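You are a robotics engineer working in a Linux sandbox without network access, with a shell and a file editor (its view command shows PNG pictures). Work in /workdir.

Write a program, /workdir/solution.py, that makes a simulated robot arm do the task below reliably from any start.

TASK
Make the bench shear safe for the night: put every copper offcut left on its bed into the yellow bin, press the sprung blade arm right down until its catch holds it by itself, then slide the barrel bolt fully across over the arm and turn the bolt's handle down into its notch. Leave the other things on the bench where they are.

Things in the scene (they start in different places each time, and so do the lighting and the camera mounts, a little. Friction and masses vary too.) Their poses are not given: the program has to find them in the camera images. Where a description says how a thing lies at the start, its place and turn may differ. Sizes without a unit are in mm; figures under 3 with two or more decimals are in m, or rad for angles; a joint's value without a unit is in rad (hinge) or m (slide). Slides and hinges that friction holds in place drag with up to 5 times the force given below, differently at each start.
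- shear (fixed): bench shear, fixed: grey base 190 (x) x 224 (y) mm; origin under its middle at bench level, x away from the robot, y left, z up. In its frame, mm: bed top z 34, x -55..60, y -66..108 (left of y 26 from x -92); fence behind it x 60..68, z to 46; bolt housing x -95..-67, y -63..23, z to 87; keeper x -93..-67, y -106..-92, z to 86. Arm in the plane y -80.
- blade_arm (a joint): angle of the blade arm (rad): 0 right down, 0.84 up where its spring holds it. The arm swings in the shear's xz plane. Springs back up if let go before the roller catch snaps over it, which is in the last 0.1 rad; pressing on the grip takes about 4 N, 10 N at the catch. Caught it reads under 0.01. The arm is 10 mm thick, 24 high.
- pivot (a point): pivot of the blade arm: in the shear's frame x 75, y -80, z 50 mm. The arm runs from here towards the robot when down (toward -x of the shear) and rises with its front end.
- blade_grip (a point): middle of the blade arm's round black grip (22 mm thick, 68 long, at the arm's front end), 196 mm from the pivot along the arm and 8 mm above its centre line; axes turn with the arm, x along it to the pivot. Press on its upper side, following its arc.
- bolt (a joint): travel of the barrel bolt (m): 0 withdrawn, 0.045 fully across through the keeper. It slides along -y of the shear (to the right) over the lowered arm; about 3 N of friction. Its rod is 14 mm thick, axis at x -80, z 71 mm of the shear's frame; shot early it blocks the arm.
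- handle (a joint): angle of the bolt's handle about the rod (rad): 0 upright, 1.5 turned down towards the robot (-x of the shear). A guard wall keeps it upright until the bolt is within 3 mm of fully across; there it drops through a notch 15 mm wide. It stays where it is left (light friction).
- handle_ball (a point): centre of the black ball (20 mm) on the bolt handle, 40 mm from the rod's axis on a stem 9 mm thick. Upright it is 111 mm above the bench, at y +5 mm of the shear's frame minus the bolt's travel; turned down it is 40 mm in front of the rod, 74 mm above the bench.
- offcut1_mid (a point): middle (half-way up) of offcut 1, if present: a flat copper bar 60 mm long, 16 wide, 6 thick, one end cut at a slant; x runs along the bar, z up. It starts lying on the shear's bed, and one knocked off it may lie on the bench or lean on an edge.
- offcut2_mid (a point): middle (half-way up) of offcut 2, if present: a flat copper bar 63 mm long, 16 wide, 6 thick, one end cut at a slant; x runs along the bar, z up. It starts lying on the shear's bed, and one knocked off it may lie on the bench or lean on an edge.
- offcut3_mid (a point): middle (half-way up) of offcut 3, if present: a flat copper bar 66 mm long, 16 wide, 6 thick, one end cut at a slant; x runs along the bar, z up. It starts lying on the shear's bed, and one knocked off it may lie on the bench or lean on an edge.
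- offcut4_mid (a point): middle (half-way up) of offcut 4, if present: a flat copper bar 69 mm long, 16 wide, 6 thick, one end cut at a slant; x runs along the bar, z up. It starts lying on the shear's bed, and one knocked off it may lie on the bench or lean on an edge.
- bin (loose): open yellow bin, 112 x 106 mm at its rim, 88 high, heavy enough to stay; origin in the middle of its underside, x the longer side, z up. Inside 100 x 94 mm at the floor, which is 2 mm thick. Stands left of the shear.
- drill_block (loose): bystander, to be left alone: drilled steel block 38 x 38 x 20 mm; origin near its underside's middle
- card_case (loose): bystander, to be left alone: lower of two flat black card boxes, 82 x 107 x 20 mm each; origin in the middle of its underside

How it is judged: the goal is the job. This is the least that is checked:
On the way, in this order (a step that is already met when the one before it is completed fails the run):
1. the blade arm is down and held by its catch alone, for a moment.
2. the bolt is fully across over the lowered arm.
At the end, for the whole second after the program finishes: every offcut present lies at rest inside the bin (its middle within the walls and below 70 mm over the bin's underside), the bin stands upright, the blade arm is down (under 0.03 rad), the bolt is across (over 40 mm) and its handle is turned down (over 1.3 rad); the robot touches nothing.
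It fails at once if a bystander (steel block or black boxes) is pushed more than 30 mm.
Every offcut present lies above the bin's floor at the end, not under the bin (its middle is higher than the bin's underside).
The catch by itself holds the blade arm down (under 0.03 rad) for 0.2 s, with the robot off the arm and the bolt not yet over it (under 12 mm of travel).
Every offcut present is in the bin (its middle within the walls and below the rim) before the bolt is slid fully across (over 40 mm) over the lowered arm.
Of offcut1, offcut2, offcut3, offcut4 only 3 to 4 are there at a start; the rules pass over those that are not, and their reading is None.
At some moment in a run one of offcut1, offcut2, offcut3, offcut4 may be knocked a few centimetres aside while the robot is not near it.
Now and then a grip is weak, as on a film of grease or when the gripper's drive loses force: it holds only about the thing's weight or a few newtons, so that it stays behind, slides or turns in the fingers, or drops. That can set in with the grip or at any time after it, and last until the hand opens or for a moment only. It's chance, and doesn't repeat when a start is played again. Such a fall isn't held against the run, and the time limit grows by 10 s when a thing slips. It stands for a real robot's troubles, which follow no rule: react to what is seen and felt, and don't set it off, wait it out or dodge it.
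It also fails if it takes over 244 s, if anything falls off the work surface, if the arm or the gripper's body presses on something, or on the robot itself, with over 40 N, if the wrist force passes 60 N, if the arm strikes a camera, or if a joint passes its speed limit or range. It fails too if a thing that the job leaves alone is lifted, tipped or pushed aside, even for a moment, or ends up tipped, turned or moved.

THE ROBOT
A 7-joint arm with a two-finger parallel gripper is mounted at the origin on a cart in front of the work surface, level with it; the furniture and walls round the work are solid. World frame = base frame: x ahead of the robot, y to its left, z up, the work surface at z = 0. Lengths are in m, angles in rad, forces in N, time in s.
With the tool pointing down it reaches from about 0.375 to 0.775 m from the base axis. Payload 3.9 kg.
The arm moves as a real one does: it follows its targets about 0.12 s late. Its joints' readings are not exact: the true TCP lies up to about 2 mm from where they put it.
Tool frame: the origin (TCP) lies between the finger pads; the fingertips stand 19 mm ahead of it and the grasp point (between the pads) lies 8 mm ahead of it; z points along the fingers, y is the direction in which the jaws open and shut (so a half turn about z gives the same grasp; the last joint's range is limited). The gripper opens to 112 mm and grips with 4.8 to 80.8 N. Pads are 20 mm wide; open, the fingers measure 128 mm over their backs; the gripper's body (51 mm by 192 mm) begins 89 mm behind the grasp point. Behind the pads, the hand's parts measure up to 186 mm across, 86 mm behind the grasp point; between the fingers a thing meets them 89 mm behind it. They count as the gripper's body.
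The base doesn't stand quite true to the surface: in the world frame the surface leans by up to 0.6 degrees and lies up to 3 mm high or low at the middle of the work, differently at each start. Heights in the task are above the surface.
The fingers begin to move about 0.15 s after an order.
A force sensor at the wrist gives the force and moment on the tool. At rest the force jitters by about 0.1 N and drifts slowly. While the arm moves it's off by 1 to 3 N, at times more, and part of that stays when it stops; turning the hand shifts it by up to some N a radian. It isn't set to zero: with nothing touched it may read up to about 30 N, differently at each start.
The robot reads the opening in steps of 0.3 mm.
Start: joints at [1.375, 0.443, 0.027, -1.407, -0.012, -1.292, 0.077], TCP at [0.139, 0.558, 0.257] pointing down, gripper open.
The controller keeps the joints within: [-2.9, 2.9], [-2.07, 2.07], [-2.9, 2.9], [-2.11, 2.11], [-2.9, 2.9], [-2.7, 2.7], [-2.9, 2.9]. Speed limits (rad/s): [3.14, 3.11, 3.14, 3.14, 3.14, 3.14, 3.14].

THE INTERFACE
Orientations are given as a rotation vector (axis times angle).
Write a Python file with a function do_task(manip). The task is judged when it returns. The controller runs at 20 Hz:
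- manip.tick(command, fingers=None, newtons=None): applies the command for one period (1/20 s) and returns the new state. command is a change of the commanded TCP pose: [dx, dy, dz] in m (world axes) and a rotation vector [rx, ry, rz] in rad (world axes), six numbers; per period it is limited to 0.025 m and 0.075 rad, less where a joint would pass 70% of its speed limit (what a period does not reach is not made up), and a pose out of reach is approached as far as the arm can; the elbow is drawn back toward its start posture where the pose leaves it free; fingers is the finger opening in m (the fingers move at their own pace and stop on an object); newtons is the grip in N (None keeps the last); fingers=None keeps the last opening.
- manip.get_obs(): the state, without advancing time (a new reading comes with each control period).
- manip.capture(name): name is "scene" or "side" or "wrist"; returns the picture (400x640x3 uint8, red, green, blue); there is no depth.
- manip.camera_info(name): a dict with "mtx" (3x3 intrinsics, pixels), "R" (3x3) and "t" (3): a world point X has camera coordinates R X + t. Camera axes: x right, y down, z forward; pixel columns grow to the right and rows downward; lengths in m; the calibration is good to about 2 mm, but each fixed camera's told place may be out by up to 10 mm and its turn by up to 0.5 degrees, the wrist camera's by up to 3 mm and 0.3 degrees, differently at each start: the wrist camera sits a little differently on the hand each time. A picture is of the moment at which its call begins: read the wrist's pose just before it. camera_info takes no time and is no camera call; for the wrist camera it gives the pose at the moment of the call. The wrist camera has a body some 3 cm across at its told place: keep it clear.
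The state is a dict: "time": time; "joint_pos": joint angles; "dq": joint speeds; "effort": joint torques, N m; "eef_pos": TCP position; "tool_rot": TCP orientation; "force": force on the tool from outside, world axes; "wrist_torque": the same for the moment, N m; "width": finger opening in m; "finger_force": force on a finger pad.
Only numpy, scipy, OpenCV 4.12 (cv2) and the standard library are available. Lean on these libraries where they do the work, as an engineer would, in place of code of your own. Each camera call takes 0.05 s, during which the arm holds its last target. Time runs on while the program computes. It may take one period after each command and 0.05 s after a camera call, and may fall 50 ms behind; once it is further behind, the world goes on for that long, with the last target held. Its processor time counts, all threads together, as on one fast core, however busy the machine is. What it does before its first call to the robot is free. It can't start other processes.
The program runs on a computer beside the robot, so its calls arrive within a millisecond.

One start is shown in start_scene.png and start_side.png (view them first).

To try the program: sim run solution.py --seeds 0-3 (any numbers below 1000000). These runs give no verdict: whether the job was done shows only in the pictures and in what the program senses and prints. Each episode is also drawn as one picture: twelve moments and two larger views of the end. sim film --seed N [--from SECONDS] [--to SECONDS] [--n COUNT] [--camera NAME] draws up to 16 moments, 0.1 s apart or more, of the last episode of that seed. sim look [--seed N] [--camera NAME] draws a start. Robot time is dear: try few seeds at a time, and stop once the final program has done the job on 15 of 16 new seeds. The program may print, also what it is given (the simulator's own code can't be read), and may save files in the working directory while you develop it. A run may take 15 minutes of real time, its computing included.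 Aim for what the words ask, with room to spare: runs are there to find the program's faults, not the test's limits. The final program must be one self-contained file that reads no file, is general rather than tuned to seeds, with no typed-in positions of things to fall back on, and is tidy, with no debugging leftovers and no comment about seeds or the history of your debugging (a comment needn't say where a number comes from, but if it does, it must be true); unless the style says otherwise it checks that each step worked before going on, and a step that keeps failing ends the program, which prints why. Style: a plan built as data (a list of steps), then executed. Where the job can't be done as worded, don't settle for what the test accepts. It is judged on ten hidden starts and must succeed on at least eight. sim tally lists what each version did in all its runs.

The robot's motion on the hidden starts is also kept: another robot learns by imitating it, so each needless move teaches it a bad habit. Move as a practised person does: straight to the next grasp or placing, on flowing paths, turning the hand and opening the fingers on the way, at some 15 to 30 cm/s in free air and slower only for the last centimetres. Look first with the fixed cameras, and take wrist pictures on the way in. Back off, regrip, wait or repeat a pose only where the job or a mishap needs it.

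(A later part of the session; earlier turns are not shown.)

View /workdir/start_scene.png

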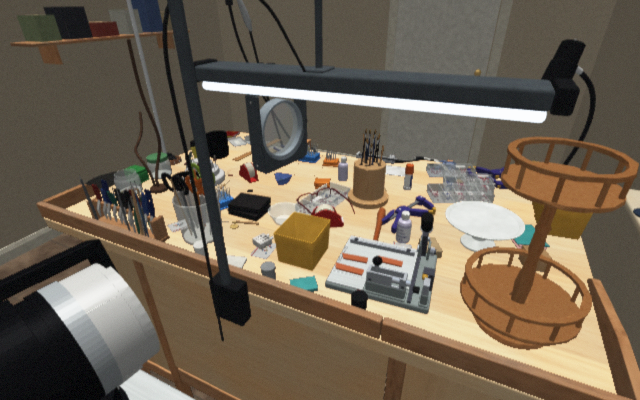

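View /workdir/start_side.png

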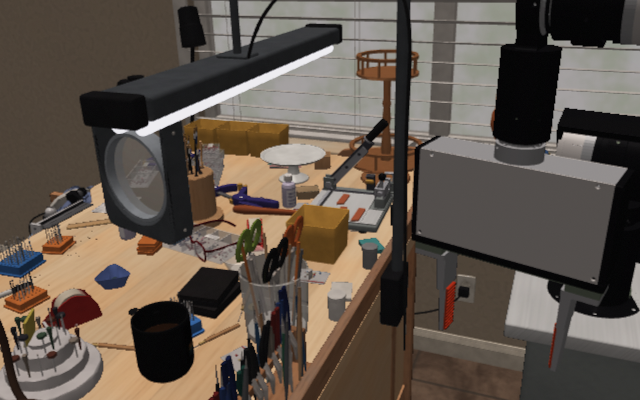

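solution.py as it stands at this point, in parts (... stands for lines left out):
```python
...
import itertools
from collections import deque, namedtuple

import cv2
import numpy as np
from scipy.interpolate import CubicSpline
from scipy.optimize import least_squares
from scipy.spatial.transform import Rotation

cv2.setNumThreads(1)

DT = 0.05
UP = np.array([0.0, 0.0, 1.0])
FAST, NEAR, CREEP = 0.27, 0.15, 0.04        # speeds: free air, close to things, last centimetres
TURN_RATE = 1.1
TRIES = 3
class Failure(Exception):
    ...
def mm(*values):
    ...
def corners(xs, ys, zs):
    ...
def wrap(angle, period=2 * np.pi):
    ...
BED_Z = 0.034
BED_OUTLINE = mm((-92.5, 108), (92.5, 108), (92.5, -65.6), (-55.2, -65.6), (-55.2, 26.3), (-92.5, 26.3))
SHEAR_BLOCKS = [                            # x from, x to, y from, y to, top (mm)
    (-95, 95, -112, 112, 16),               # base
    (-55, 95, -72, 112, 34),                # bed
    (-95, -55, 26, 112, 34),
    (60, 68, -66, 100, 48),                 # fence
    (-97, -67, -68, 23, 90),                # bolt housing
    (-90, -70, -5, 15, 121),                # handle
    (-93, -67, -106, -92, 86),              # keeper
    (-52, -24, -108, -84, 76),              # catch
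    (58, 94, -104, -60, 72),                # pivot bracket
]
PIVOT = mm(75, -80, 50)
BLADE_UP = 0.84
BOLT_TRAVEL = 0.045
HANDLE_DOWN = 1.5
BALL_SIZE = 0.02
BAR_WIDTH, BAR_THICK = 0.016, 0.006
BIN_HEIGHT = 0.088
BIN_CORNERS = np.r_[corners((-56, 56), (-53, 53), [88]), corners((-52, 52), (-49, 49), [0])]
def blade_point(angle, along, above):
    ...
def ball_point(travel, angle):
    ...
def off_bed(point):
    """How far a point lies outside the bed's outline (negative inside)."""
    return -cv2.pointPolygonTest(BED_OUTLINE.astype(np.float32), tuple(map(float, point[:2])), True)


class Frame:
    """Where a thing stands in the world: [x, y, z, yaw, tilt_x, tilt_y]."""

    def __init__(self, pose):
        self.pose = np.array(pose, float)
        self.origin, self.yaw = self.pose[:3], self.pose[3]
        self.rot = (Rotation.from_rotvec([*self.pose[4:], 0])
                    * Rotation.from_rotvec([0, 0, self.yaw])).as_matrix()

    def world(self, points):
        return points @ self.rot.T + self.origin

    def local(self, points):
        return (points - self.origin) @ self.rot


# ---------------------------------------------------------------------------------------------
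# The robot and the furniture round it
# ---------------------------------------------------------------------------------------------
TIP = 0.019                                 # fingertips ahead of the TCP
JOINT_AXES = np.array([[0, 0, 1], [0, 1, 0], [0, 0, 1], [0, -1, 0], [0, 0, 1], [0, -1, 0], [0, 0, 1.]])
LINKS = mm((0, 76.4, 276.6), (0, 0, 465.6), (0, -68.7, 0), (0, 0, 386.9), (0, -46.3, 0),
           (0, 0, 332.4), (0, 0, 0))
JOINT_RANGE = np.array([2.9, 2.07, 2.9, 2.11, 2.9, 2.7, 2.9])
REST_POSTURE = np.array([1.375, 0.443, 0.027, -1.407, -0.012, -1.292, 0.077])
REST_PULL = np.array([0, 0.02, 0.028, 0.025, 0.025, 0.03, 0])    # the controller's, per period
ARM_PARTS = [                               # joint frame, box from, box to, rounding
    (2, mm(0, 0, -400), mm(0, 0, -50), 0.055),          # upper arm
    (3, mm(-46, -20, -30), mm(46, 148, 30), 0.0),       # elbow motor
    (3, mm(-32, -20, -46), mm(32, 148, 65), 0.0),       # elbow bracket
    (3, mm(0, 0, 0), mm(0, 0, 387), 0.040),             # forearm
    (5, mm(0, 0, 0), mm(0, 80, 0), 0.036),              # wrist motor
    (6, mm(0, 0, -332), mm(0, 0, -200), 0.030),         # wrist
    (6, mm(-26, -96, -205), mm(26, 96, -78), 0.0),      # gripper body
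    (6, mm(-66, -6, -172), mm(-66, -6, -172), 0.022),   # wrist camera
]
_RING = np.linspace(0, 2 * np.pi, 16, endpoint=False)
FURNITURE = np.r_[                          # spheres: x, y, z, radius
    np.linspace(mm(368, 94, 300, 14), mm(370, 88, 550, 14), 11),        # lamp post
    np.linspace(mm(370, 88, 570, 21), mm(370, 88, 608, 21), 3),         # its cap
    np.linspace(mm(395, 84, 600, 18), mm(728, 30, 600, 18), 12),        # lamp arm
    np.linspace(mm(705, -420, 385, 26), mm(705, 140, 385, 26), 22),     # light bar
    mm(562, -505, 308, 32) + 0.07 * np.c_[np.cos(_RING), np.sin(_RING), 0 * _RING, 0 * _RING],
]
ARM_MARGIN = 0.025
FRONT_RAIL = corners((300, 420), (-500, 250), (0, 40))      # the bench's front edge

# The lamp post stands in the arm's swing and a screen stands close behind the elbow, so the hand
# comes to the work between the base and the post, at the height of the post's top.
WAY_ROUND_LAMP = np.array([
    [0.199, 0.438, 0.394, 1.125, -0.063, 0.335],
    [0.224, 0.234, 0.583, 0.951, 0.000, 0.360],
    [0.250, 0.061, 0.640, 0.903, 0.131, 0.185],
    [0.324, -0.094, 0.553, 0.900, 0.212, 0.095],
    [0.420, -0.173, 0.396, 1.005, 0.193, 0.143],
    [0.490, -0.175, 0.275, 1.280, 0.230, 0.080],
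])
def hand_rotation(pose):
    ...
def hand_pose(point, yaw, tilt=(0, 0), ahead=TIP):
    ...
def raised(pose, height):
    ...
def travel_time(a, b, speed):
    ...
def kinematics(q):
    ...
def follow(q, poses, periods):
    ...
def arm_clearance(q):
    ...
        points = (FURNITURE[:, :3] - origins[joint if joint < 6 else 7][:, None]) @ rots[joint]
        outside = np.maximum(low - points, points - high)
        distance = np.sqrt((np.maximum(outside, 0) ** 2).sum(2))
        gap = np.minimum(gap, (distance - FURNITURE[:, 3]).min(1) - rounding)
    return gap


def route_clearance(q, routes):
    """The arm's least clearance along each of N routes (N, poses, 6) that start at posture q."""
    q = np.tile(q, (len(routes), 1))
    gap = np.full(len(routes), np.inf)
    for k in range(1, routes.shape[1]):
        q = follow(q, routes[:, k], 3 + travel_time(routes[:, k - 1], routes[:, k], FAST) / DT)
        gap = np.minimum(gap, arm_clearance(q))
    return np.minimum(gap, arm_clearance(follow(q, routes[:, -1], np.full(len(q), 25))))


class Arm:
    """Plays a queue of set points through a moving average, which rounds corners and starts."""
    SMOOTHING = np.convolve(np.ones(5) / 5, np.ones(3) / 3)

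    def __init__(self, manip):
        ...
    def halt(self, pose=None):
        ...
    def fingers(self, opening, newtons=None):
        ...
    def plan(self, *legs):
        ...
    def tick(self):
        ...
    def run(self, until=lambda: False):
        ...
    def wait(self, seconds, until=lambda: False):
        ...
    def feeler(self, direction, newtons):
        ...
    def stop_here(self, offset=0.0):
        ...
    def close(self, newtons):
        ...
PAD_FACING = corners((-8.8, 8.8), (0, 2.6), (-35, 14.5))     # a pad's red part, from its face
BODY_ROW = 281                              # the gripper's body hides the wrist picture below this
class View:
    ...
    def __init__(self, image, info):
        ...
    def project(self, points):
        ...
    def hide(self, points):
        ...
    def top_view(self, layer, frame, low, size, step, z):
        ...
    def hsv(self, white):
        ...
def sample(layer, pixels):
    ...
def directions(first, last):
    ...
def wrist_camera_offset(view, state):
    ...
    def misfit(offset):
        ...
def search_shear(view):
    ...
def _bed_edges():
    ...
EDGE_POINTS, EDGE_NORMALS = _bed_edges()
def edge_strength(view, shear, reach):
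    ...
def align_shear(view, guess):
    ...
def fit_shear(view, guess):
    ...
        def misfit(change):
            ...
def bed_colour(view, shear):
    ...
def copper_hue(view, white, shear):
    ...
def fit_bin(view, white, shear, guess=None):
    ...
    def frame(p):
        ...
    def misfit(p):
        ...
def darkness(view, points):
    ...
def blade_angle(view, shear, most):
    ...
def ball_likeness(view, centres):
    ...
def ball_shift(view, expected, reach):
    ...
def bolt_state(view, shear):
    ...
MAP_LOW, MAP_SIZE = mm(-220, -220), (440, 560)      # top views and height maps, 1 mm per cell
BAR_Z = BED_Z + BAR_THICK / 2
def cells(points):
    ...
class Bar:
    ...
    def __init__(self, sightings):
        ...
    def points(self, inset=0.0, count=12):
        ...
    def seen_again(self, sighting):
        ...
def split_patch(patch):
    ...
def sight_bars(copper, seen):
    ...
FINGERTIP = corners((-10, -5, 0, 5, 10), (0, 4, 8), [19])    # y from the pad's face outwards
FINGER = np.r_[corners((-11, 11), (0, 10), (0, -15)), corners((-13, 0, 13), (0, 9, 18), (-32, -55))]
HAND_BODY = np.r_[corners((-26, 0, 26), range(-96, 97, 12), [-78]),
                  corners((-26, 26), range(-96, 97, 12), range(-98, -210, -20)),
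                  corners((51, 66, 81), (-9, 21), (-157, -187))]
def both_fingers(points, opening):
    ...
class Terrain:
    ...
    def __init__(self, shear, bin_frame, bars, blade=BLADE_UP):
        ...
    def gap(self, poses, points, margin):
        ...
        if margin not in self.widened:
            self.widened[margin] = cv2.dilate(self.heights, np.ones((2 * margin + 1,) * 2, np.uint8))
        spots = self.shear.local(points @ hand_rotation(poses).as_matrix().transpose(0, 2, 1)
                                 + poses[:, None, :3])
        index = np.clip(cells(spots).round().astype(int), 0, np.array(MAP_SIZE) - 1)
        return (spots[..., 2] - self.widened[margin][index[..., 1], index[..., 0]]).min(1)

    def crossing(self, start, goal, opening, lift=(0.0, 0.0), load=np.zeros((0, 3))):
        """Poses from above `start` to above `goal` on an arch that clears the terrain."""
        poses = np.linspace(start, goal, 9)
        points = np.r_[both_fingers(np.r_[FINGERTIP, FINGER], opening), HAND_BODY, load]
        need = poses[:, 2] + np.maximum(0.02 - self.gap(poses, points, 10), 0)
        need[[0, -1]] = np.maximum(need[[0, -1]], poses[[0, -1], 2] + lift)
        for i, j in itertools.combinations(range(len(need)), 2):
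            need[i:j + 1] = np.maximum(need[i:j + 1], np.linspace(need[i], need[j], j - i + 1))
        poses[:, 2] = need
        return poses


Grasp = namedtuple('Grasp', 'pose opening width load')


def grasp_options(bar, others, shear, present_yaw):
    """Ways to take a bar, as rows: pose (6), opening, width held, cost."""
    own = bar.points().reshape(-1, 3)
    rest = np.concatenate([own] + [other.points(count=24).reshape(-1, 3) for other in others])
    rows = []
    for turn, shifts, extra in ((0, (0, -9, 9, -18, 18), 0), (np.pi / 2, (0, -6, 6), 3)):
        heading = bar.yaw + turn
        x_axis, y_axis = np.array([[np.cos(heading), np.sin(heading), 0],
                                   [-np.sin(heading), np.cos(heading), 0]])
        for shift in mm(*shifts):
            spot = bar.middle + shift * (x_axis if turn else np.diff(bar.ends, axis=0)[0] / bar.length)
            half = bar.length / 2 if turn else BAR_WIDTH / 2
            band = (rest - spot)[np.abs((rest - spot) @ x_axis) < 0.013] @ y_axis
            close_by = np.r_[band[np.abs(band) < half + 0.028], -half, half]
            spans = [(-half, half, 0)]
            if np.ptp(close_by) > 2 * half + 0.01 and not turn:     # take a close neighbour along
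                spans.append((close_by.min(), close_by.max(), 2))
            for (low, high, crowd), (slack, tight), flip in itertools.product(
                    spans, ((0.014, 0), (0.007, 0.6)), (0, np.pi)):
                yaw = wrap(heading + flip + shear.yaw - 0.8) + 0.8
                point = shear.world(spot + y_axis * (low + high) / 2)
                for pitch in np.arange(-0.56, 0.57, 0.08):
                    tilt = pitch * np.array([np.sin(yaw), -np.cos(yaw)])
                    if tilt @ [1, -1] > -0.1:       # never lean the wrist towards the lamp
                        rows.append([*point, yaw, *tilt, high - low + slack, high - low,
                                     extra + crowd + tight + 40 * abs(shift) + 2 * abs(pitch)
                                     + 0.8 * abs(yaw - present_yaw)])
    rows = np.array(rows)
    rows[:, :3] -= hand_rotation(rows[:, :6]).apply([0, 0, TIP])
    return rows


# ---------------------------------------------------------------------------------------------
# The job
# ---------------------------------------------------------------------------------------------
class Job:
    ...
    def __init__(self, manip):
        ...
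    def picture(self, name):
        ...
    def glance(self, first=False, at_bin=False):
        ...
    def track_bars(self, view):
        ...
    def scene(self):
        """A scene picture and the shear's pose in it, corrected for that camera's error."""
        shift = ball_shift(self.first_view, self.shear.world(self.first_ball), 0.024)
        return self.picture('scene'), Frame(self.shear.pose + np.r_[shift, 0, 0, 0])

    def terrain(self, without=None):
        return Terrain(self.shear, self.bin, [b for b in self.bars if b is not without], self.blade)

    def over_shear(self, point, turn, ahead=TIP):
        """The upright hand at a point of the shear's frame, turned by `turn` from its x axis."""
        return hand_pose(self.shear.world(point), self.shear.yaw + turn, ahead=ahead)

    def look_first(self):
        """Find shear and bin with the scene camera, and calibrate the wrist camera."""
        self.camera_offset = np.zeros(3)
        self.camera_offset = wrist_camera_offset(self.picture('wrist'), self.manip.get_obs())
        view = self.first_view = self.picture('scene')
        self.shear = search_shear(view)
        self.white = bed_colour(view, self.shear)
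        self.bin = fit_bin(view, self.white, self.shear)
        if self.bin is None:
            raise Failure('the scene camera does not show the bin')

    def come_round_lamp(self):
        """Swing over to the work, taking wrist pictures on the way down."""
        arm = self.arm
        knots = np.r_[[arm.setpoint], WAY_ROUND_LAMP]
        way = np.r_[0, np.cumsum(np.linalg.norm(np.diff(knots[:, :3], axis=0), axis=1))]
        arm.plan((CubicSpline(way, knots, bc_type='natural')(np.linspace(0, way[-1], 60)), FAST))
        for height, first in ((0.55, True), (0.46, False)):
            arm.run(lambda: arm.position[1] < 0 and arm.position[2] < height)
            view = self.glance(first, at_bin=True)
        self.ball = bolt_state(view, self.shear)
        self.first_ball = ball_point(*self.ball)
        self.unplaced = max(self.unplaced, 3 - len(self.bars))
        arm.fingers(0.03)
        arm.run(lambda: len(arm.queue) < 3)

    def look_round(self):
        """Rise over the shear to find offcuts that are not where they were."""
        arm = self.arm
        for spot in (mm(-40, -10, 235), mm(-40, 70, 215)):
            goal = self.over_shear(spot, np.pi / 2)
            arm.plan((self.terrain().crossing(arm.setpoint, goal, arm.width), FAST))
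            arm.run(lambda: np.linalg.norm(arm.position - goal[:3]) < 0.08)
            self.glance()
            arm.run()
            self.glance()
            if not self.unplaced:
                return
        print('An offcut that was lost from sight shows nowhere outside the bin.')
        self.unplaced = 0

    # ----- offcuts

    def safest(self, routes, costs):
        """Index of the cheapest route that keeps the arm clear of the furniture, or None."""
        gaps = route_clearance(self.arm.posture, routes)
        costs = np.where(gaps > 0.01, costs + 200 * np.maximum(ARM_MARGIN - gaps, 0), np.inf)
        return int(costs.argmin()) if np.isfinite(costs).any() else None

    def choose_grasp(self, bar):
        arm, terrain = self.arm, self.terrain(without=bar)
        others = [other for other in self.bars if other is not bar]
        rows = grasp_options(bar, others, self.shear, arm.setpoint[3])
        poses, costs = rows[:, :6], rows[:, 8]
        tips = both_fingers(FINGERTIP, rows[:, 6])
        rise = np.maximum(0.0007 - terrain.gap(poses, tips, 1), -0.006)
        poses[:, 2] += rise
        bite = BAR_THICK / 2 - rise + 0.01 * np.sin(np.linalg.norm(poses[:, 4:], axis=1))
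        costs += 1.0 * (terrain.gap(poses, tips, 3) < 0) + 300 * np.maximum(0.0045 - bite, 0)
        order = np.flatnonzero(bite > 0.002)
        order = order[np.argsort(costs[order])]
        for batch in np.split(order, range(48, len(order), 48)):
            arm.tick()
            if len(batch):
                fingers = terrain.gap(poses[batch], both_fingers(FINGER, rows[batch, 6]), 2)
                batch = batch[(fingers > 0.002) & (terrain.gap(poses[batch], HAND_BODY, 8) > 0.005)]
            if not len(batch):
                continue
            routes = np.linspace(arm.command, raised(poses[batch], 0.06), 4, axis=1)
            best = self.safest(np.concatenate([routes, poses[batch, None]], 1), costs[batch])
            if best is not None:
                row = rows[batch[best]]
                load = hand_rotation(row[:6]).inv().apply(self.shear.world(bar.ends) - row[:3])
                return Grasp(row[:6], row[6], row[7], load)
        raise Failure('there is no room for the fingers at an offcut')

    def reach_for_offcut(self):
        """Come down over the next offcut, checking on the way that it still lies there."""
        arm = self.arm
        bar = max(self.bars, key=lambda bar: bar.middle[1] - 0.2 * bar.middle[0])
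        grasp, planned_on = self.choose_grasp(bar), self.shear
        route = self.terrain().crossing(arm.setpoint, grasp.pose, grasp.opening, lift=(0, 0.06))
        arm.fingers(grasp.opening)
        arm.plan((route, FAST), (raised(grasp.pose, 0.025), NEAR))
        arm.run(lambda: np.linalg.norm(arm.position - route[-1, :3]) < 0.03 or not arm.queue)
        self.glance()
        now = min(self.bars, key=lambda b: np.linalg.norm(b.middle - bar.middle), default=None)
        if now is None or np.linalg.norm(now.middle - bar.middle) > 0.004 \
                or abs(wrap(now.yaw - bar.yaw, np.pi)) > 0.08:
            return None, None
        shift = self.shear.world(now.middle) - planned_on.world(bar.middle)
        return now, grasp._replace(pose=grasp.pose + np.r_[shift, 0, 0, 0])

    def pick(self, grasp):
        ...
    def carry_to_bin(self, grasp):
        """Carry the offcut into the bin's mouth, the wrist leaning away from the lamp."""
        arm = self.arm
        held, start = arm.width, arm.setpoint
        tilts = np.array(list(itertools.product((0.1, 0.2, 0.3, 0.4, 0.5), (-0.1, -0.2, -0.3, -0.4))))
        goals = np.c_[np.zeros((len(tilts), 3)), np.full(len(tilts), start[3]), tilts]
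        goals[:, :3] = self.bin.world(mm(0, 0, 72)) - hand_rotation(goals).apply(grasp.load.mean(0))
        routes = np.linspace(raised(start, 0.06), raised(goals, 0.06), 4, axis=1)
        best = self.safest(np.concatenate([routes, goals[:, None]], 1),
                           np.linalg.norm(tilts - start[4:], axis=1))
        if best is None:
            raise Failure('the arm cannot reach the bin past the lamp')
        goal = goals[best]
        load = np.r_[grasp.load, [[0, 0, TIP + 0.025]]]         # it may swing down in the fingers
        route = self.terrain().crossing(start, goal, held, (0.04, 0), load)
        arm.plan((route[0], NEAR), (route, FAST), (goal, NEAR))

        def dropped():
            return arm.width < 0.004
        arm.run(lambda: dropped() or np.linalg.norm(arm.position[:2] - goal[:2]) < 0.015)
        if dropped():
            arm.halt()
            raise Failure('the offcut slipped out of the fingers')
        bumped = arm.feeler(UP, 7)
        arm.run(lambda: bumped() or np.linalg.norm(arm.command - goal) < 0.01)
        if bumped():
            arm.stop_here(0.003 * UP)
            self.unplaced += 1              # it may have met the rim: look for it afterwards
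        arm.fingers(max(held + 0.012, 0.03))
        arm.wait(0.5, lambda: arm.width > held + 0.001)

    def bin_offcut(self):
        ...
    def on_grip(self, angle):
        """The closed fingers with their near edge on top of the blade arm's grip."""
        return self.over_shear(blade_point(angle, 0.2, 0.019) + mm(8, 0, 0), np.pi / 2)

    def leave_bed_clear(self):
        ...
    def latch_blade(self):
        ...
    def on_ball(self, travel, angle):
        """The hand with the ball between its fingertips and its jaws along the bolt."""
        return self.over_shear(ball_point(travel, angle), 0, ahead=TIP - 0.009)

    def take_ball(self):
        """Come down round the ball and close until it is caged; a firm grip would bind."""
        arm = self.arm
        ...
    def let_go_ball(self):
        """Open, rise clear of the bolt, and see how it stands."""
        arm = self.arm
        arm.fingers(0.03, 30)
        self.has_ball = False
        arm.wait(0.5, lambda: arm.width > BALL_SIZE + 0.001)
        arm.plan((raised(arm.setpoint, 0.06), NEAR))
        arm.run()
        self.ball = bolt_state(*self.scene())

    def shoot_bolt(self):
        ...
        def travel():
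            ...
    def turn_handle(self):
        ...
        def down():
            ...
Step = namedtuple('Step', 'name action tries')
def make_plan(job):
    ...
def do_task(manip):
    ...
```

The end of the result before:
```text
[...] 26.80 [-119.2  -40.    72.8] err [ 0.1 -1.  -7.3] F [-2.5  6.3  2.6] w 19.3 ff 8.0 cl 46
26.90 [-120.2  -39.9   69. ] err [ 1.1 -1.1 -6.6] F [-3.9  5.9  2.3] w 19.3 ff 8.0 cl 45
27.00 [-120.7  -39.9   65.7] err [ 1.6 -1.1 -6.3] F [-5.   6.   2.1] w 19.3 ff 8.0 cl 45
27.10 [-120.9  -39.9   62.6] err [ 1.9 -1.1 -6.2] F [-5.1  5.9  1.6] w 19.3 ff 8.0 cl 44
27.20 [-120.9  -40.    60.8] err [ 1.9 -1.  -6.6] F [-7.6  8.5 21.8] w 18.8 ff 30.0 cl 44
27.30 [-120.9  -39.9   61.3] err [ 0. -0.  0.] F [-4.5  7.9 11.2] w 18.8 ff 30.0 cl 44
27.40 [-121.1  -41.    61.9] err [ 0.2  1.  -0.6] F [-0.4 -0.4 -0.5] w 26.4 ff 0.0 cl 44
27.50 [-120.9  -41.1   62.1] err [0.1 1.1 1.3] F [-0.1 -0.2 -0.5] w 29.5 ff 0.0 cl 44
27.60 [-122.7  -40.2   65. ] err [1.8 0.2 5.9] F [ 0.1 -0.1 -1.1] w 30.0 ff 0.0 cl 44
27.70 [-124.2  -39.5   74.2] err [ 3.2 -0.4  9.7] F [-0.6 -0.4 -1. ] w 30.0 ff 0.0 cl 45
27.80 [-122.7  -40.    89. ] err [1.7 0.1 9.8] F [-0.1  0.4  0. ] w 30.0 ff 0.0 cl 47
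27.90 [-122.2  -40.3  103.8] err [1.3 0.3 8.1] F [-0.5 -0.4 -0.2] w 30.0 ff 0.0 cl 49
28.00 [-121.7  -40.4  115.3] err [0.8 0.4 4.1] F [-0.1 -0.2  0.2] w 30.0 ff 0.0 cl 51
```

```bash
cd /workdir; grep -n "def \|^class " solution.py | awk -F: '{print $2}' | sort | uniq -d; python3 - <<'E'
exec(open('ed.py').read())
rep("(3, mm(-46, -20, -30), mm(46, 148, 30), 0.0), ","(3, mm(-46, -20, -30), mm(46, 150, 30), 0.0), ")
rep("(3, mm(-32, -20, -46), mm(32, 148, 65), 0.0), ","(3, mm(-32, -20, -46), mm(32, 152, 78), 0.0), ")
rep("ARM_MARGIN = 0.025","ARM_GAP_WANTED, ARM_GAP_LEAST = 0.025, 0.012")
between("def route_clearance","class Arm",'''def route_clearance(q, routes):
    """The arm's clearance at each pose of N routes (N, poses, 6) that start at posture q."""
    postures = [np.tile(q, (len(routes), 1))]
    for before, pose in zip(routes.swapaxes(0, 1), routes.swapaxes(0, 1)[1:]):
        postures.append(follow(postures[-1], pose, travel_time(before, pose, NEAR) / DT))
    postures.append(follow(postures[-1], routes[:, -1], np.full(len(routes), 15)))      # a dwell
    return arm_clearance(np.concatenate(postures[1:])).reshape(-1, len(routes)).T


''')
between("    def crossing(","Grasp = ",'''    def arch(self, poses, opening, lift, load):
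        """The poses of a route, raised to an arch that clears the terrain and lifts at its ends."""
        points = np.r_[both_fingers(np.r_[FINGERTIP, FINGER], opening), HAND_BODY, load]
        need = poses[:, 2] + np.maximum(0.02 - self.gap(poses, points, 10), 0)
        need[[0, -1]] = np.maximum(need[[0, -1]], poses[[0, -1], 2] + lift)
        hull = ConvexHull(np.r_[np.c_[np.arange(len(need)), need], [[0, -1], [len(need) - 1, -1]]])
        tops = np.sort(hull.vertices[hull.vertices < len(need)])
        return np.c_[poses[:, :2], np.interp(np.arange(len(need)), tops, need[tops]), poses[:, 3:]]


''')
rep("from scipy.spatial.transform","from scipy.spatial import ConvexHull\nfrom scipy.spatial.transform")
between("    def safest(","    def choose_grasp",'''    def safest(self, start, goals, costs):
        """Index and cost of the cheapest goal at which the arm is clear of the furniture."""
        routes = np.linspace(raised(start, 0.04), raised(goals, 0.06), 4, axis=1)
        routes = np.concatenate([routes, goals[:, None]], 1)
        gaps = route_clearance(self.arm.posture, routes)[:, -3:].min(1)
        costs = np.where(gaps > ARM_GAP_LEAST, costs + 300 * np.maximum(ARM_GAP_WANTED - gaps, 0), np.inf)
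        return costs.argmin(), costs.min()

''')
rep('''    def look_first(self):''','''    def route_to(self, goal, opening, lift=(0.0, 0.0), load=np.zeros((0, 3))):
        """Poses from above the present set point to above `goal`, clear of bench and lamp.

        Where the elbow would brush the lamp post, the wrist leans away from it on the way.
        """
        start, terrain = self.arm.setpoint, self.terrain()
        share = np.linspace(0, 1, 13)[:, None]
        routes = np.array([
            terrain.arch(start + share * (goal - start) + np.sin(np.pi * share) * [0, 0, 0, 0, lean, -lean],
                         opening, lift, load) for lean in (0, 0.04, 0.08, 0.13, 0.2)])
        gaps = route_clearance(self.arm.posture, routes)[:, :-1].min(1)
        return routes[np.argmax(gaps >= min(ARM_GAP_WANTED, gaps.max() - 0.002))]

    def look_first(self):''')
rep("self.terrain().crossing(arm.setpoint, ","self.route_to(")
rep("self.terrain().crossing(start, ","self.route_to(")
between("        order = np.flatnonzero(bite","    def reach_for_offcut",'''        order = np.flatnonzero(bite > 0.002)
        order = order[np.argsort(costs[order])]
        best, lowest = None, np.inf
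        for batch in np.split(order, range(60, len(order), 60)):
            if not len(batch) or costs[batch[0]] > lowest:
                break
            arm.tick()
            fingers = terrain.gap(poses[batch], both_fingers(FINGER, rows[batch, 6]), 2)
            batch = batch[(fingers > 0.002) & (terrain.gap(poses[batch], HAND_BODY, 7) > 0.005)]
            if len(batch):
                index, cost = self.safest(arm.command, poses[batch], costs[batch])
                if cost < lowest:
                    best, lowest = rows[batch[index]], cost
        if best is None:
            raise Failure('there is no room for the hand at an offcut')
        load = hand_rotation(best[:6]).inv().apply(self.shear.world(bar.ends) - best[:3])
        return Grasp(best[:6], best[6], best[7], load)

''')
between("        routes = np.linspace(raised(start, 0.06), raised(goals","        load = np.r_[grasp.load",'''        best, cost = self.safest(start, goals, np.linalg.norm(tilts - start[4:], axis=1))
        if np.isinf(cost):
            raise Failure('the arm cannot reach the bin past the lamp')
        goal = goals[best]
''')
rep("        arm.fingers(0.03, 30)\n        self.has_ball","        arm.fingers(0.03)\n        self.has_ball")
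save()
E
cat > mc.py <<'E'
import sys,time,numpy as np,solution as S
from solution import *
from multiprocessing import Pool
np.set_printoptions(precision=2,suppress=True,linewidth=190,legacy='1.25')
class Fake:
    def __init__(s):
        s.q=REST_POSTURE[None].copy();s.qa=s.q.copy();s.t=0;s.w=.112;s.Q=[];s.W=[];s.cpu=[];s.last=time.process_time();s.f=.112;s.hold=0;s.tag='';s.T=[]
    def get_obs(s):
        O,R=kinematics(s.qa);return dict(time=s.t,joint_pos=s.qa[0],eef_pos=O[7,0],tool_rot=(Rotation.from_matrix(R[6,0])*Rotation.from_rotvec([0,0,np.pi])).as_rotvec(),force=np.zeros(3),width=s.w,finger_force=30.*(s.w<=s.hold))
    def tick(s,c,f=None,n=None):
        s.cpu.append(time.process_time()-s.last)
        s.q=follow(s.q,s.job.arm.command[None],np.array([1.]));s.qa=s.qa+.6*(s.q-s.qa);s.t+=.05
        if f is not None:s.f=f
        s.w=max(s.hold,s.w+np.clip(s.f-s.w,-.004,.004));s.Q.append(s.qa[0]);s.W.append(s.w);s.T.append(s.tag);o=s.get_obs();s.last=time.process_time();return o
def mkbar(x,y,a,L,z=BAR_Z):
    e=np.array([x,y,z])+np.outer([-.5,.5],[np.cos(a),np.sin(a),0])*L;out=[]
    for eye in(np.array([x-.1,y,.4]),np.array([x+.1,y,.4])):out.append((eye,eye+(e-eye)*(BAR_Z-.4)/(z-.4)))
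    return Bar(out)
def one(seed):
    r=np.random.default_rng(seed);U=r.uniform;m=Fake();j=m.job=Job(m)
    j.shear=Frame([U(.545,.577),U(-.222,-.178),0,U(-.27,.27),0,0])
    while 1:
        j.bin=Frame([U(.52,.585),U(-.005,.075),0,U(-.1,.35),0,0])
        if j.shear.local(j.bin.world(BIN_CORNERS))[:,1].min()>.135:break
    j.bars=[mkbar(x+U(-.005,.005),y+U(-.006,.006),np.pi/2+U(-.2,.2),U(.058,.068)) for x,y in((-.044,.071),(.003,.071),(-.029,-.006),(.017,-.006))]
    if MODE:
        k=r.integers(4);b=j.bars.pop(k)
        for _ in range(200):
            if MODE==1:a=U(0,6.3);d=U(.015,.045);n=mkbar(b.middle[0]+d*np.cos(a),b.middle[1]+d*np.sin(a),b.yaw+U(-.6,.6),.064)
            else:n=mkbar(U(-.08,.06),U(.12,.19),U(0,3.14),.064,.003)
            P=n.points(count=20).reshape(-1,3)
            if MODE==1:ok=off_bed(n.middle)<-.003 and P[:,0].max()<.06 and not((P[:,0]<-.067)&(P[:,1]<.023)).any() and min(np.linalg.norm(P[:,None]-o.points(count=20).reshape(-1,3)[None],axis=2).min() for o in j.bars)>.002
            else:ok=P[:,1].min()>.113 and (np.abs(j.bin.local(j.shear.world(P))[:,:2]).max(1)>.054).all()
            if ok:break
        else:n=b
        j.bars.append(n)
    j.glance=lambda *a,**k:(j.arm.tick(),j.arm.tick())
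    S.bolt_state=lambda *a:np.array([.003,0]);S.blade_angle=lambda *a,**k:0;j.scene=lambda:(0,0)
    G=[];pk=j.pick;cb=j.carry_to_bin
    def pick(g):m.tag='pick';m.hold=g.width;G.append(np.r_[g.pose[3:],g.opening*1000]);pk(g);m.tag='carry'
    def carry(g):cb(g);m.hold=0;m.tag='go'
    j.pick=pick;j.carry_to_bin=carry;err=''
    try:
        j.come_round_lamp();n0=len(m.Q)
        for k in range(4):j.bin_offcut()
        j.leave_bed_clear();n1=len(m.Q);m.tag='blade';j.latch_blade();m.tag='ball';j.take_ball();j.arm.run();j.arm.wait(1)
    except Failure as f:err=str(f)+str([(b.middle*1000,b.yaw) for b in j.bars]);n1=len(m.Q)
    Q=np.array(m.Q);g=arm_clearance(Q);O,R=kinematics(Q[:n1])
    tall=np.r_[np.c_[blade_point(.84,np.linspace(.02,.16,15),.006),[.007]*15],np.c_[blade_point(.84,np.linspace(.165,.222,12),.008),[.012]*12],[[-.08,.002,.111,.01]]]
    p=(j.shear.world(tall[:,:3])-O[7][:,None])@R[6];d=(np.linalg.norm(np.maximum(np.maximum(mm(-26,-96,-205)-p,p-mm(26,96,-78)),0),axis=2)-tall[:,3]).min(1)
    return g.min()*1000,m.T[g.argmin()],d.min()*1000,m.T[d.argmin()],m.t,max(m.cpu[1:])*1000,err,np.array(G).tolist(),seed,j.shear.pose[[0,1,3]]
MODE=int(sys.argv[1])
if __name__=='__main__':
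    R=Pool(4).map(one,range(int(sys.argv[2])))
    for k,n in((0,'arm'),(2,'body'),(4,'time'),(5,'cpu')):print(n,np.percentile([r[k] for r in R],[0,5,25,50,100]))
    for r in sorted(R)[:5]+sorted(R,key=lambda r:r[2])[:3]:print('%.0f %s %.0f %s'%r[:4],r[8],r[9],np.round(r[7],2).tolist())
    F=[r for r in R if r[6]];print(len(F),'fail')
    for r in F[:14]:print(r[8],r[9],r[6])
E
export OMP_NUM_THREADS=1 OPENBLAS_NUM_THREADS=1; time python3 mc.py 0 120; python3 -c "
from solution import *
import pickle
for f in('d/s7.pkl','logs/2425465130.pkl'):print(arm_clearance(pickle.load(open(f,'rb'))[0][-1][1]['joint_pos'][None]))
import glob
for f in glob.glob('logs/*'):print(arm_clearance(np.array([l[1]['joint_pos'] for l in pickle.load(open(f,'rb'))[0]])).min().round(4),end=' ')"
```

```text
    def __init__(self, manip)
arm [ 2.3   5.19 11.63 16.99 27.18]
body [ 5.31  6.16  9.67 11.51 13.08]
time [15.05 25.6  25.95 26.53 28.25]
cpu [25.14 25.6  30.04 35.77 59.79]
2 ball 13 carry 4 [ 0.58 -0.2   0.26] [[1.98, -0.15, -0.06, 30.0], [1.8, 0.31, 0.07, 30.0], [2.02, 0.07, 0.03, 30.0], [1.91, 0.08, 0.03, 30.0]]
4 ball 12 carry 101 [ 0.58 -0.21  0.15] [[1.91, -0.15, -0.05, 30.0], [1.71, 0.32, 0.05, 30.0], [1.68, 0.08, 0.01, 30.0], [1.73, 0.08, 0.01, 30.0]]
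4 ball 11 carry 10 [ 0.58 -0.21  0.18] [[1.72, 0.24, 0.04, 30.0], [1.78, 0.23, 0.05, 30.0], [1.61, 0.08, 0.0, 30.0], [1.64, 0.08, 0.01, 30.0]]
4 ball 12 carry 117 [ 0.57 -0.22  0.06] [[1.5, 0.24, -0.02, 30.0], [1.43, 0.24, -0.03, 30.0], [1.69, 0.08, 0.01, 30.0], [1.79, 0.08, 0.02, 30.0]]
5 ball 9 carry 31 [ 0.57 -0.22  0.09] [[1.86, 0.15, 0.04, 30.0], [1.75, 0.32, 0.06, 30.0], [1.82, 0.08, 0.02, 30.0], [1.58, 0.08, 0.0, 30.0]]
24 go 5 carry 65 [ 0.55 -0.2  -0.07] [[1.36, 0.31, -0.07, 30.0], [1.68, 0.32, 0.04, 30.0], [1.55, 0.08, -0.0, 30.0], [1.53, 0.08, -0.0, 30.0]]
24 go 5 carry 30 [ 0.55 -0.2  -0.22] [[1.31, 0.31, -0.08, 30.0], [1.51, 0.32, -0.02, 30.0], [1.4, 0.08, -0.01, 30.0], [1.21, 0.15, -0.06, 30.0]]
22 ball 5 carry 68 [ 0.56 -0.18  0.09] [[1.71, -0.08, -0.01, 30.0], [1.84, 0.31, 0.09, 30.0], [1.57, 0.16, -0.0, 30.0], [1.63, 0.08, 0.0, 30.0]]
2 fail
76 [ 0.57 -0.18  0.1 ] there is no room for the hand at an offcut[(array([20.91, -7.29, 37.  ]), 1.73291527812505)]
118 [ 0.57 -0.18 -0.12] there is no room for the hand at an offcut[(array([20.26, -4.16, 37.  ]), 1.7681207928001172)]
[-0.00606921]
[0.00324487]
0.0167 -0.001 0.0011 0.0158 0.0032 0.011 0.0067 0.0174 0.004 0.0118 0.0116 

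real	0m24.788s
user	1m26.158s
sys	0m1.977s
```

```bash
cd /workdir; cat > t8.py <<'E'
from solution import *
import pickle,glob
np.set_printoptions(precision=0,suppress=True,linewidth=190)
for f in ['d/s7.pkl']+glob.glob('logs/*'):
    D=pickle.load(open(f,'rb'));L=D[0];Q=np.array([l[1]['joint_pos'] for l in L]);g=arm_clearance(Q);O,R=kinematics(Q)
    P=np.einsum('na,nab->nb',np.array([.37,.088,.608])-O[3],R[3])*1000
    idx=[i for i in range(1,len(g)) if g[i]<.016 and g[i]==g[max(0,i-10):i+10].min()]
    print(f,D[2][-1][3].pose[[2,4,5]]*1000 if len(D)>2 else '',[('%.1f'%L[i][1]['time'],round(g[i]*1000),P[i].round().tolist()) for i in idx])
E
python3 t8.py
```

```text
d/s7.pkl  [('25.1', -6, [-1.0, 167.0, 63.0])]
logs/3459348712.pkl [-3.  1. -4.] []
logs/178431585.pkl [-1. -1.  1.] [('9.8', 16, [8.0, 184.0, 96.0]), ('14.2', -1, [8.0, 170.0, 86.0]), ('16.3', 5, [9.0, 174.0, 93.0]), ('24.4', 14, [-13.0, 165.0, 110.0])]
logs/1779086354.pkl [-1.  1.  0.] [('9.6', 1, [8.0, 171.0, 90.0]), ('11.6', 6, [10.0, 178.0, 87.0]), ('13.7', 12, [11.0, 176.0, 100.0]), ('24.1', 8, [-12.0, 163.0, 105.0])]
logs/87704176.pkl [ 1. -0. -1.] [('5.7', 16, [6.0, 189.0, 81.0])]
logs/2425465130.pkl [-0.  1. -2.] [('13.9', 3, [7.0, 167.0, 97.0])]
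logs/1004920889.pkl [-4. -0. -3.] [('9.7', 11, [9.0, 178.0, 96.0]), ('11.7', 11, [8.0, 178.0, 97.0]), ('13.8', 11, [9.0, 177.0, 97.0]), ('24.3', 12, [-10.0, 176.0, 100.0])]
logs/2206851795.pkl [-1. -1. -0.] [('9.4', 8, [10.0, 179.0, 90.0]), ('11.4', 12, [11.0, 181.0, 94.0]), ('18.2', 13, [10.0, 180.0, 97.0]), ('28.6', 7, [-6.0, 175.0, 93.0])]
logs/4093299574.pkl [ 2. -2. -0.] []
logs/2008932752.pkl [-1. -1. -2.] [('9.4', 15, [11.0, 184.0, 94.0]), ('13.6', 15, [6.0, 182.0, 98.0]), ('18.1', 4, [9.0, 176.0, 86.0]), ('19.4', 10, [6.0, 186.0, 44.0]), ('20.8', 4, [10.0, 176.0, 87.0])]
logs/4051495264.pkl [-3.  1. -1.] [('13.7', 12, [11.0, 180.0, 96.0])]
logs/3718512611.pkl [ 1. -0. -0.] [('9.6', 12, [11.0, 182.0, 92.0]), ('13.8', 15, [12.0, 184.0, 94.0]), ('24.2', 14, [-11.0, 167.0, 110.0])]
```

```bash
cd /workdir; python3 - <<'E'
exec(open('ed.py').read())
between("def grasp_options","# ------",'''def grasp_options(bar, others, shear, present_yaw):
    """Ways to take a bar, as rows: pose (6), opening, width held, cost.

    The jaws close across the bar or, failing that, on its ends. The hand may pitch about the jaws'
    axis to keep the elbow from the lamp, and be a little askew to keep its body from the blade arm.
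    """
    copper = np.concatenate([b.points(count=24).reshape(-1, 3) for b in [bar, *others]])
    holds = []                              # point, heading, width, cost
    for shift in mm(0, -9, 9, -18, 18):
        spot = bar.middle + shift * (bar.ends[1] - bar.ends[0]) / bar.length
        holds += [[*spot, bar.yaw + skew, BAR_WIDTH, 40 * abs(shift) - 4 * skew] for skew in (0, -0.18)]
        beside = (copper - spot)[np.abs(np.cross(copper - spot, bar.across)[:, 2]) < 0.013] @ bar.across
        beside = beside[np.abs(beside) < 0.036]
        if np.ptp(beside) > BAR_WIDTH + 0.01:                   # take a close neighbour along
            middle = spot + bar.across * (beside.min() + beside.max()) / 2
            holds.append([*middle, bar.yaw, np.ptp(beside), 2 + 40 * abs(shift)])
    for shift in mm(0, -6, 6):
        holds.append([*(bar.middle + shift * bar.across), bar.yaw + np.pi / 2, bar.length + 0.002,
                      3 + 40 * abs(shift)])
    hold, slack, flip, pitch = [grid.ravel() for grid in np.meshgrid(
        range(len(holds)), mm(14, 7), (0, np.pi), np.arange(-12, 13) * 0.05)]
    holds = np.array(holds)[hold]
    yaw = wrap(holds[:, 3] + flip + shear.yaw - 0.8) + 0.8
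    poses = np.c_[shear.world(holds[:, :3]), yaw, pitch * np.sin(yaw), -pitch * np.cos(yaw)]
    poses[:, :3] -= hand_rotation(poses).apply([0, 0, TIP])
    costs = holds[:, 5] + 0.6 * (slack < 0.01) + 2 * np.abs(pitch) + 0.8 * np.abs(yaw - present_yaw)
    away_from_lamp = poses[:, 4] - poses[:, 5] > -0.01
    return np.c_[poses, holds[:, 4] + slack, holds[:, 4], costs][away_from_lamp]


''')
rep('''        """The hand with the ball between its fingertips and its jaws along the bolt."""
        return self.over_shear(ball_point(travel, angle), 0, ahead=TIP - 0.009)''','''        """The hand with the ball between its fingertips and its jaws along the bolt.

        While the handle stands up the wrist leans back, which keeps the elbow from the lamp.
        """
        tilt = -0.2 * (1 - angle / HANDLE_DOWN) * self.shear.rot[:2, 1]
        return hand_pose(self.shear.world(ball_point(travel, angle)), self.shear.yaw, tilt, TIP - 0.009)''')
between("    def over_shear","    def route_to",'''    def over_shear(self, point):
        """The upright hand, its tips at a point of the shear's frame and its camera on the left."""
        return hand_pose(self.shear.world(point), self.shear.yaw + np.pi / 2)

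''')
rep("self.over_shear(spot, np.pi / 2)","self.over_shear(spot)");rep("mm(8, 0, 0), np.pi / 2)","mm(8, 0, 0))")
rep("ARM_GAP_WANTED, ARM_GAP_LEAST = 0.025, 0.012","ARM_GAP_WANTED, ARM_GAP_LEAST = 0.024, 0.011")
save()
E
export OMP_NUM_THREADS=1 OPENBLAS_NUM_THREADS=1; for m in 0 1 2; do python3 mc.py $m 160; done
```

```text
arm [14.89 17.01 18.65 20.49 24.95]
body [ 4.18  5.63  8.34 11.16 13.26]
time [25.35 25.7  26.1  26.55 28.  ]
cpu [27.68 30.04 35.46 38.61 47.13]
15 pick 11 carry 4 [ 0.58 -0.2   0.26] [[1.98, 0.18, 0.08, 30.0], [1.8, 0.29, 0.07, 30.0], [2.02, 0.05, 0.02, 30.0], [1.91, 0.09, 0.03, 30.0]]
15 pick 6 carry 0 [ 0.57 -0.21 -0.25] [[1.34, 0.24, -0.06, 30.0], [1.47, 0.2, -0.02, 30.0], [1.47, 0.05, -0.01, 30.0], [1.13, 0.09, -0.04, 30.0]]
16 go 12 carry 110 [ 0.57 -0.2   0.11] [[1.52, 0.25, -0.01, 30.0], [1.51, 0.3, -0.02, 30.0], [1.66, 0.1, 0.01, 30.0], [1.82, 0.05, 0.01, 30.0]]
16 pick 13 carry 37 [ 0.57 -0.19 -0.23] [[1.21, 0.28, -0.11, 30.0], [1.24, 0.28, -0.1, 30.0], [1.25, 0.09, -0.03, 30.0], [1.34, 0.1, -0.02, 30.0]]
16 pick 6 carry 26 [ 0.56 -0.21 -0.23] [[1.36, 0.24, -0.05, 30.0], [1.52, 0.2, -0.01, 30.0], [1.36, 0.1, -0.02, 23.0], [1.23, 0.09, -0.03, 30.0]]
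21 go 4 carry 91 [ 0.55 -0.18  0.17] [[1.7, 0.3, 0.04, 30.0], [1.9, 0.33, 0.11, 30.0], [1.86, 0.14, 0.04, 30.0], [1.71, 0.15, 0.02, 30.0]]
23 go 5 carry 116 [ 0.55 -0.18  0.25] [[1.74, 0.25, 0.04, 30.0], [2.0, 0.32, 0.15, 30.0], [1.82, 0.1, 0.02, 23.0], [1.75, 0.2, 0.03, 30.0]]
21 pick 5 carry 78 [ 0.56 -0.18  0.01] [[1.61, 0.3, 0.01, 30.0], [1.67, 0.35, 0.03, 30.0], [1.59, 0.15, 0.0, 30.0], [1.75, 0.1, 0.02, 30.0]]
0 fail
arm [-14.18  14.83  18.54  20.47  50.74]
body [  4.18   5.88   8.19  10.85 130.97]
time [ 4.6  11.6  25.59 26.33 28.95]
cpu [18.66 29.31 35.79 40.44 49.  ]
-14 go 10 carry 110 [ 0.57 -0.2   0.11] [[1.52, 0.25, -0.01, 30.0], [1.51, 0.3, -0.02, 30.0], [1.66, 0.1, 0.01, 30.0], [1.79, 0.0, 0.0, 30.0]]
-6 go 6 carry 122 [ 0.57 -0.21 -0.07] [[1.67, 0.2, 0.02, 30.0], [1.56, 0.3, -0.0, 30.0], [1.4, 0.1, -0.02, 30.0], [1.77, 0.0, 0.0, 30.0]]
3 carry 11 carry 82 [ 0.58 -0.18 -0.15] [[1.42, 0.35, -0.05, 30.0], [1.38, 0.34, -0.07, 30.0], [1.52, 0.15, -0.01, 23.0], [1.23, 0.09, -0.03, 30.0]]
6 carry 13 carry 100 [ 0.57 -0.2  -0.11] [[1.53, 0.3, -0.01, 30.0], [1.51, 0.35, -0.02, 30.0], [1.48, 0.1, -0.01, 30.0], [1.34, 0.1, -0.02, 30.0]]
10 go 11 carry 153 [ 0.57 -0.2  -0.21] [[1.53, 0.35, -0.01, 30.0], [1.19, 0.28, -0.11, 30.0], [1.52, 0.1, -0.01, 30.0], [1.54, 0.0, 0.0, 23.0]]
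25 pick 4 carry 91 [ 0.55 -0.18  0.17] [[1.7, 0.3, 0.04, 30.0], [1.9, 0.33, 0.11, 30.0]]
18 pick 5 carry 78 [ 0.56 -0.18  0.01] [[1.61, 0.3, 0.01, 30.0], [1.67, 0.35, 0.03, 30.0], [1.75, 0.1, 0.02, 30.0], [1.37, 0.1, -0.02, 23.0]]
20 pick 5 carry 18 [ 0.56 -0.19 -0.12] [[1.44, 0.3, -0.04, 30.0], [1.62, 0.35, 0.02, 30.0], [1.55, 0.15, -0.0, 30.0], [1.18, 0.14, -0.06, 23.0]]
35 fail
2 [ 0.55 -0.21  0.17] there is no room for the hand at an offcut[(array([-25.53, -28.58,  37.  ]), 2.2668309836005527)]
6 [ 0.56 -0.21 -0.07] there is no room for the hand at an offcut[(array([ 41.14, -22.38,  37.  ]), 1.396232721167327)]
9 [ 0.57 -0.21  0.06] there is no room for the hand at an offcut[(array([  7.14, -33.76,  37.  ]), 1.9905810643784756)]
10 [ 0.58 -0.21  0.18] there is no room for the hand at an offcut[(array([-34.04, -18.59,  37.  ]), 1.1285248280449276)]
14 [ 0.57 -0.21  0.11] there is no room for the hand at an offcut[(array([ 38.72, -41.24,  37.  ]), 1.1855270041230435)]
19 [ 0.56 -0.18 -0.12] there is no room for the hand at an offcut[(array([-48.18, -29.43,  37.  ]), 1.2711547595302315)]
21 [ 0.57 -0.2   0.11] there is no room for the hand at an offcut[(array([44.35, -7.88, 37.  ]), 1.5140367200574905)]
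30 [ 0.55 -0.2  -0.22] there is no room for the hand at an offcut[(array([17.07, -1.4 , 37.  ]), 1.4330635129721927), (array([-38.  ,  15.72,  37.  ]), 1.4832440523919437)]
32 [ 0.55 -0.2  -0.07] there is no room for the hand at an offcut[(array([-37.84, -45.57,  37.  ]), 1.0779890250855482)]
35 [ 0.56 -0.2   0.23] there is no room for the hand at an offcut[(array([-27.37, -30.53,  37.  ]), 0.9459519724621421)]
39 [ 0.56 -0.2  -0.2 ] there is no room for the hand at an offcut[(array([-27.18, -36.2 ,  37.  ]), 1.204723032919254)]
43 [ 0.57 -0.22 -0.26] there is no room for the hand at an offcut[(array([47.47,  3.37, 37.  ]), 1.6314916197714784)]
44 [ 0.55 -0.21 -0.05] there is no room for the hand at an offcut[(array([17.24, -9.63, 37.  ]), 1.4431136190538474), (array([-47.01, -17.99,  37.  ]), 1.451292452300283)]
47 [ 0.57 -0.19 -0.02] there is no room for the hand at an offcut[(array([-47.  ,  75.29,  37.  ]), 1.5760547630290924), (array([-27.89,  -6.8 ,  37.  ]), 1.4949282363002192), (array([21.02, -9.68, 37.  ]), 1.6148750325488543), (array([34.11, 99.02, 37.  ]), 2.137433532296987)]
arm [ 4.64 12.68 18.9  22.38 50.74]
body [  4.51   6.04  10.88  12.35 177.01]
time [ 4.35  4.45  4.84 26.48 28.5 ]
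cpu [ 0.16 15.02 19.09 34.24 47.79]
5 pick 12 carry 85 [ 0.55 -0.2  -0.02] [[1.7, 0.45, 0.06, 79.97], [1.42, 0.25, -0.04, 30.0], [1.38, 0.25, -0.05, 30.0], [1.47, 0.05, -0.0, 30.0]]
5 pick 11 carry 143 [ 0.56 -0.18  0.  ] [[1.51, 0.45, -0.03, 30.0], [1.55, 0.3, -0.01, 30.0], [1.63, 0.15, 0.01, 30.0], [1.6, 0.15, 0.0, 30.0]]
5 pick 11 carry 80 [ 0.57 -0.22 -0.25] [[1.37, 0.49, -0.1, 30.0], [1.36, 0.2, -0.04, 30.0], [1.34, 0.05, -0.01, 30.0], [1.17, 0.09, -0.04, 30.0]]
10  10 carry 125 [ 0.57 -0.2  -0.06] [[1.06, 0.39, -0.22, 72.97], [1.6, 0.2, 0.01, 30.0], [1.33, 0.29, -0.07, 30.0], [1.62, 0.1, 0.0, 23.0]]
11 pick 12 carry 48 [ 0.56 -0.2   0.01] [[2.04, 0.4, 0.2, 30.0], [1.69, 0.35, 0.04, 30.0], [1.57, 0.35, -0.0, 30.0], [1.39, 0.15, -0.03, 30.0]]
22 go 5 carry 73 [ 0.56 -0.21 -0.12] [[2.61, -0.03, -0.04, 30.0], [1.58, 0.35, 0.0, 23.0], [1.43, 0.3, -0.04, 30.0], [1.44, 0.1, -0.01, 30.0]]
21 pick 5 carry 78 [ 0.56 -0.18  0.01] [[1.27, 0.05, -0.01, 30.0], [1.61, 0.3, 0.01, 30.0], [1.67, 0.35, 0.03, 30.0], [1.75, 0.1, 0.02, 30.0]]
22 pick 5 carry 18 [ 0.56 -0.19 -0.12] [[1.79, 0.49, 0.11, 30.0], [1.44, 0.35, -0.04, 30.0], [1.62, 0.35, 0.02, 30.0], [1.55, 0.15, -0.0, 30.0]]
66 fail
1 [ 0.56 -0.18 -0.19] there is no room for the hand at an offcut[(array([ 5.88, 68.64, 37.  ]), 1.5521954825871571), (array([-29.97,  -9.56,  37.  ]), 1.4757216629716365), (array([14.8 , -6.18, 37.  ]), 1.7630912067153828), (array([ -4.23, 139.38,   3.19]), 0.5044355773978149)]
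2 [ 0.55 -0.21  0.17] the arm cannot reach the bin past the lamp[(array([-47.12,  65.66,  37.  ]), 1.480784073957311), (array([ 3.62, 66.8 , 37.  ]), 1.5438486431168117), (array([15.92, -9.75, 37.  ]), 1.5091805930235898)]
11 [ 0.55 -0.2   0.05] there is no room for the hand at an offcut[(array([-48.3 ,  66.56,  37.  ]), 1.7501277081116047), (array([-32.62,  -2.54,  37.  ]), 1.63894056043589), (array([20.17, -5.41, 37.  ]), 1.7631617825138184), (array([ 46.2 , 135.2 ,   3.19]), 0.10385165583360943)]
12 [ 0.55 -0.18 -0.17] there is no room for the hand at an offcut[(array([-42.3 ,  66.38,  37.  ]), 1.7293200762767675), (array([-29.83,  -6.56,  37.  ]), 1.558054963172457), (array([14.59, -9.75, 37.  ]), 1.6390005164166963), (array([ 29.04, 134.09,   3.19]), 0.4218540945306599)]
15 [ 0.57 -0.19 -0.08] there is no room for the hand at an offcut[(array([ 5.81, 75.13, 37.  ]), 1.5928420804248407), (array([-33.82,  -1.33,  37.  ]), 1.5266997201348622), (array([17.34, -0.66, 37.  ]), 1.5031956511165232), (array([ 55.42, 173.5 ,   3.19]), 2.459744632937147)]
16 [ 0.56 -0.2  -0.22] there is no room for the hand at an offcut[(array([-40.25,  75.25,  37.  ]), 1.3885180131102137), (array([-0.15, 73.35, 37.  ]), 1.4327964287411634), (array([-24.41,  -0.18,  37.  ]), 1.636114433592177), (array([ 27.72, 148.95,   3.19]), 2.133060269662005)]
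17 [ 0.57 -0.21  0.03] there is no room for the hand at an offcut[(array([-44.72,  72.34,  37.  ]), 1.6653506750002112), (array([-25.68, -11.56,  37.  ]), 1.5978122520542741), (array([12.07, -9.85, 37.  ]), 1.4367652122054548), (array([ 40.68, 144.42,   3.19]), 3.1119468758309528)]
19 [ 0.56 -0.18 -0.12] there is no room for the hand at an offcut[(array([-39.84,  76.14,  37.  ]), 1.5454047170773606), (array([ 4.13, 73.56, 37.  ]), 1.6188434654214507), (array([12.9 , -2.86, 37.  ]), 1.5546752681788785), (array([ 39.28, 150.14,   3.19]), 0.40555010348810827)]
20 [ 0.55 -0.2  -0.2 ] there is no room for the hand at an offcut[(array([-48.01,  76.84,  37.  ]), 1.6484234797379311), (array([ 4.4 , 68.25, 37.  ]), 1.491545913587682), (array([-33.47,  -2.31,  37.  ]), 1.6961184611107694), (array([-14.56, 140.8 ,   3.19]), 2.8837636384705463)]
23 [ 0.57 -0.19 -0.2 ] there is no room for the hand at an offcut[(array([-46.98,  67.62,  37.  ]), 1.6574301811643297), (array([-30.99,  -7.33,  37.  ]), 1.586915454528244), (array([18.25, -3.09, 37.  ]), 1.3780832691063982), (array([ 39.19, 185.73,   3.19]), 0.04026347531226923)]
25 [ 0.55 -0.22 -0.15] there is no room for the hand at an offcut[(array([-39.09,  74.44,  37.  ]), 1.4193087777433615), (array([-32.53,  -5.5 ,  37.  ]), 1.609540791167509), (array([14.79, -7.04, 37.  ]), 1.521224669361946), (array([ 14.11, 137.15,   3.19]), 2.626742724325287)]
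26 [ 0.56 -0.21 -0.23] there is no room for the hand at an offcut[(array([ 3.07, 69.1 , 37.  ]), 1.7557635380650376), (array([-31.98,  -8.91,  37.  ]), 1.5909540310355568), (array([15.37, -1.15, 37.  ]), 1.466933390442416), (array([ 50.48, 186.55,   3.19]), 0.5027333092731161)]
29 [ 0.55 -0.2   0.01] there is no room for the hand at an offcut[(array([-45.06,  69.56,  37.  ]), 1.3801771081308971), (array([ 5.88, 72.41, 37.  ]), 1.7639136573737393), (array([12.28, -0.57, 37.  ]), 1.7483297957218094), (array([ 12.18, 136.55,   3.19]), 2.967811678523549)]
30 [ 0.55 -0.2  -0.22] there is no room for the hand at an offcut[(array([-45.74,  66.31,  37.  ]), 1.530320119653684), (array([ 0.5 , 72.73, 37.  ]), 1.7317236543995964), (array([17.07, -1.4 , 37.  ]), 1.4330635129721927), (array([ 55.15, 150.41,   3.19]), 0.381408353038171)]
```

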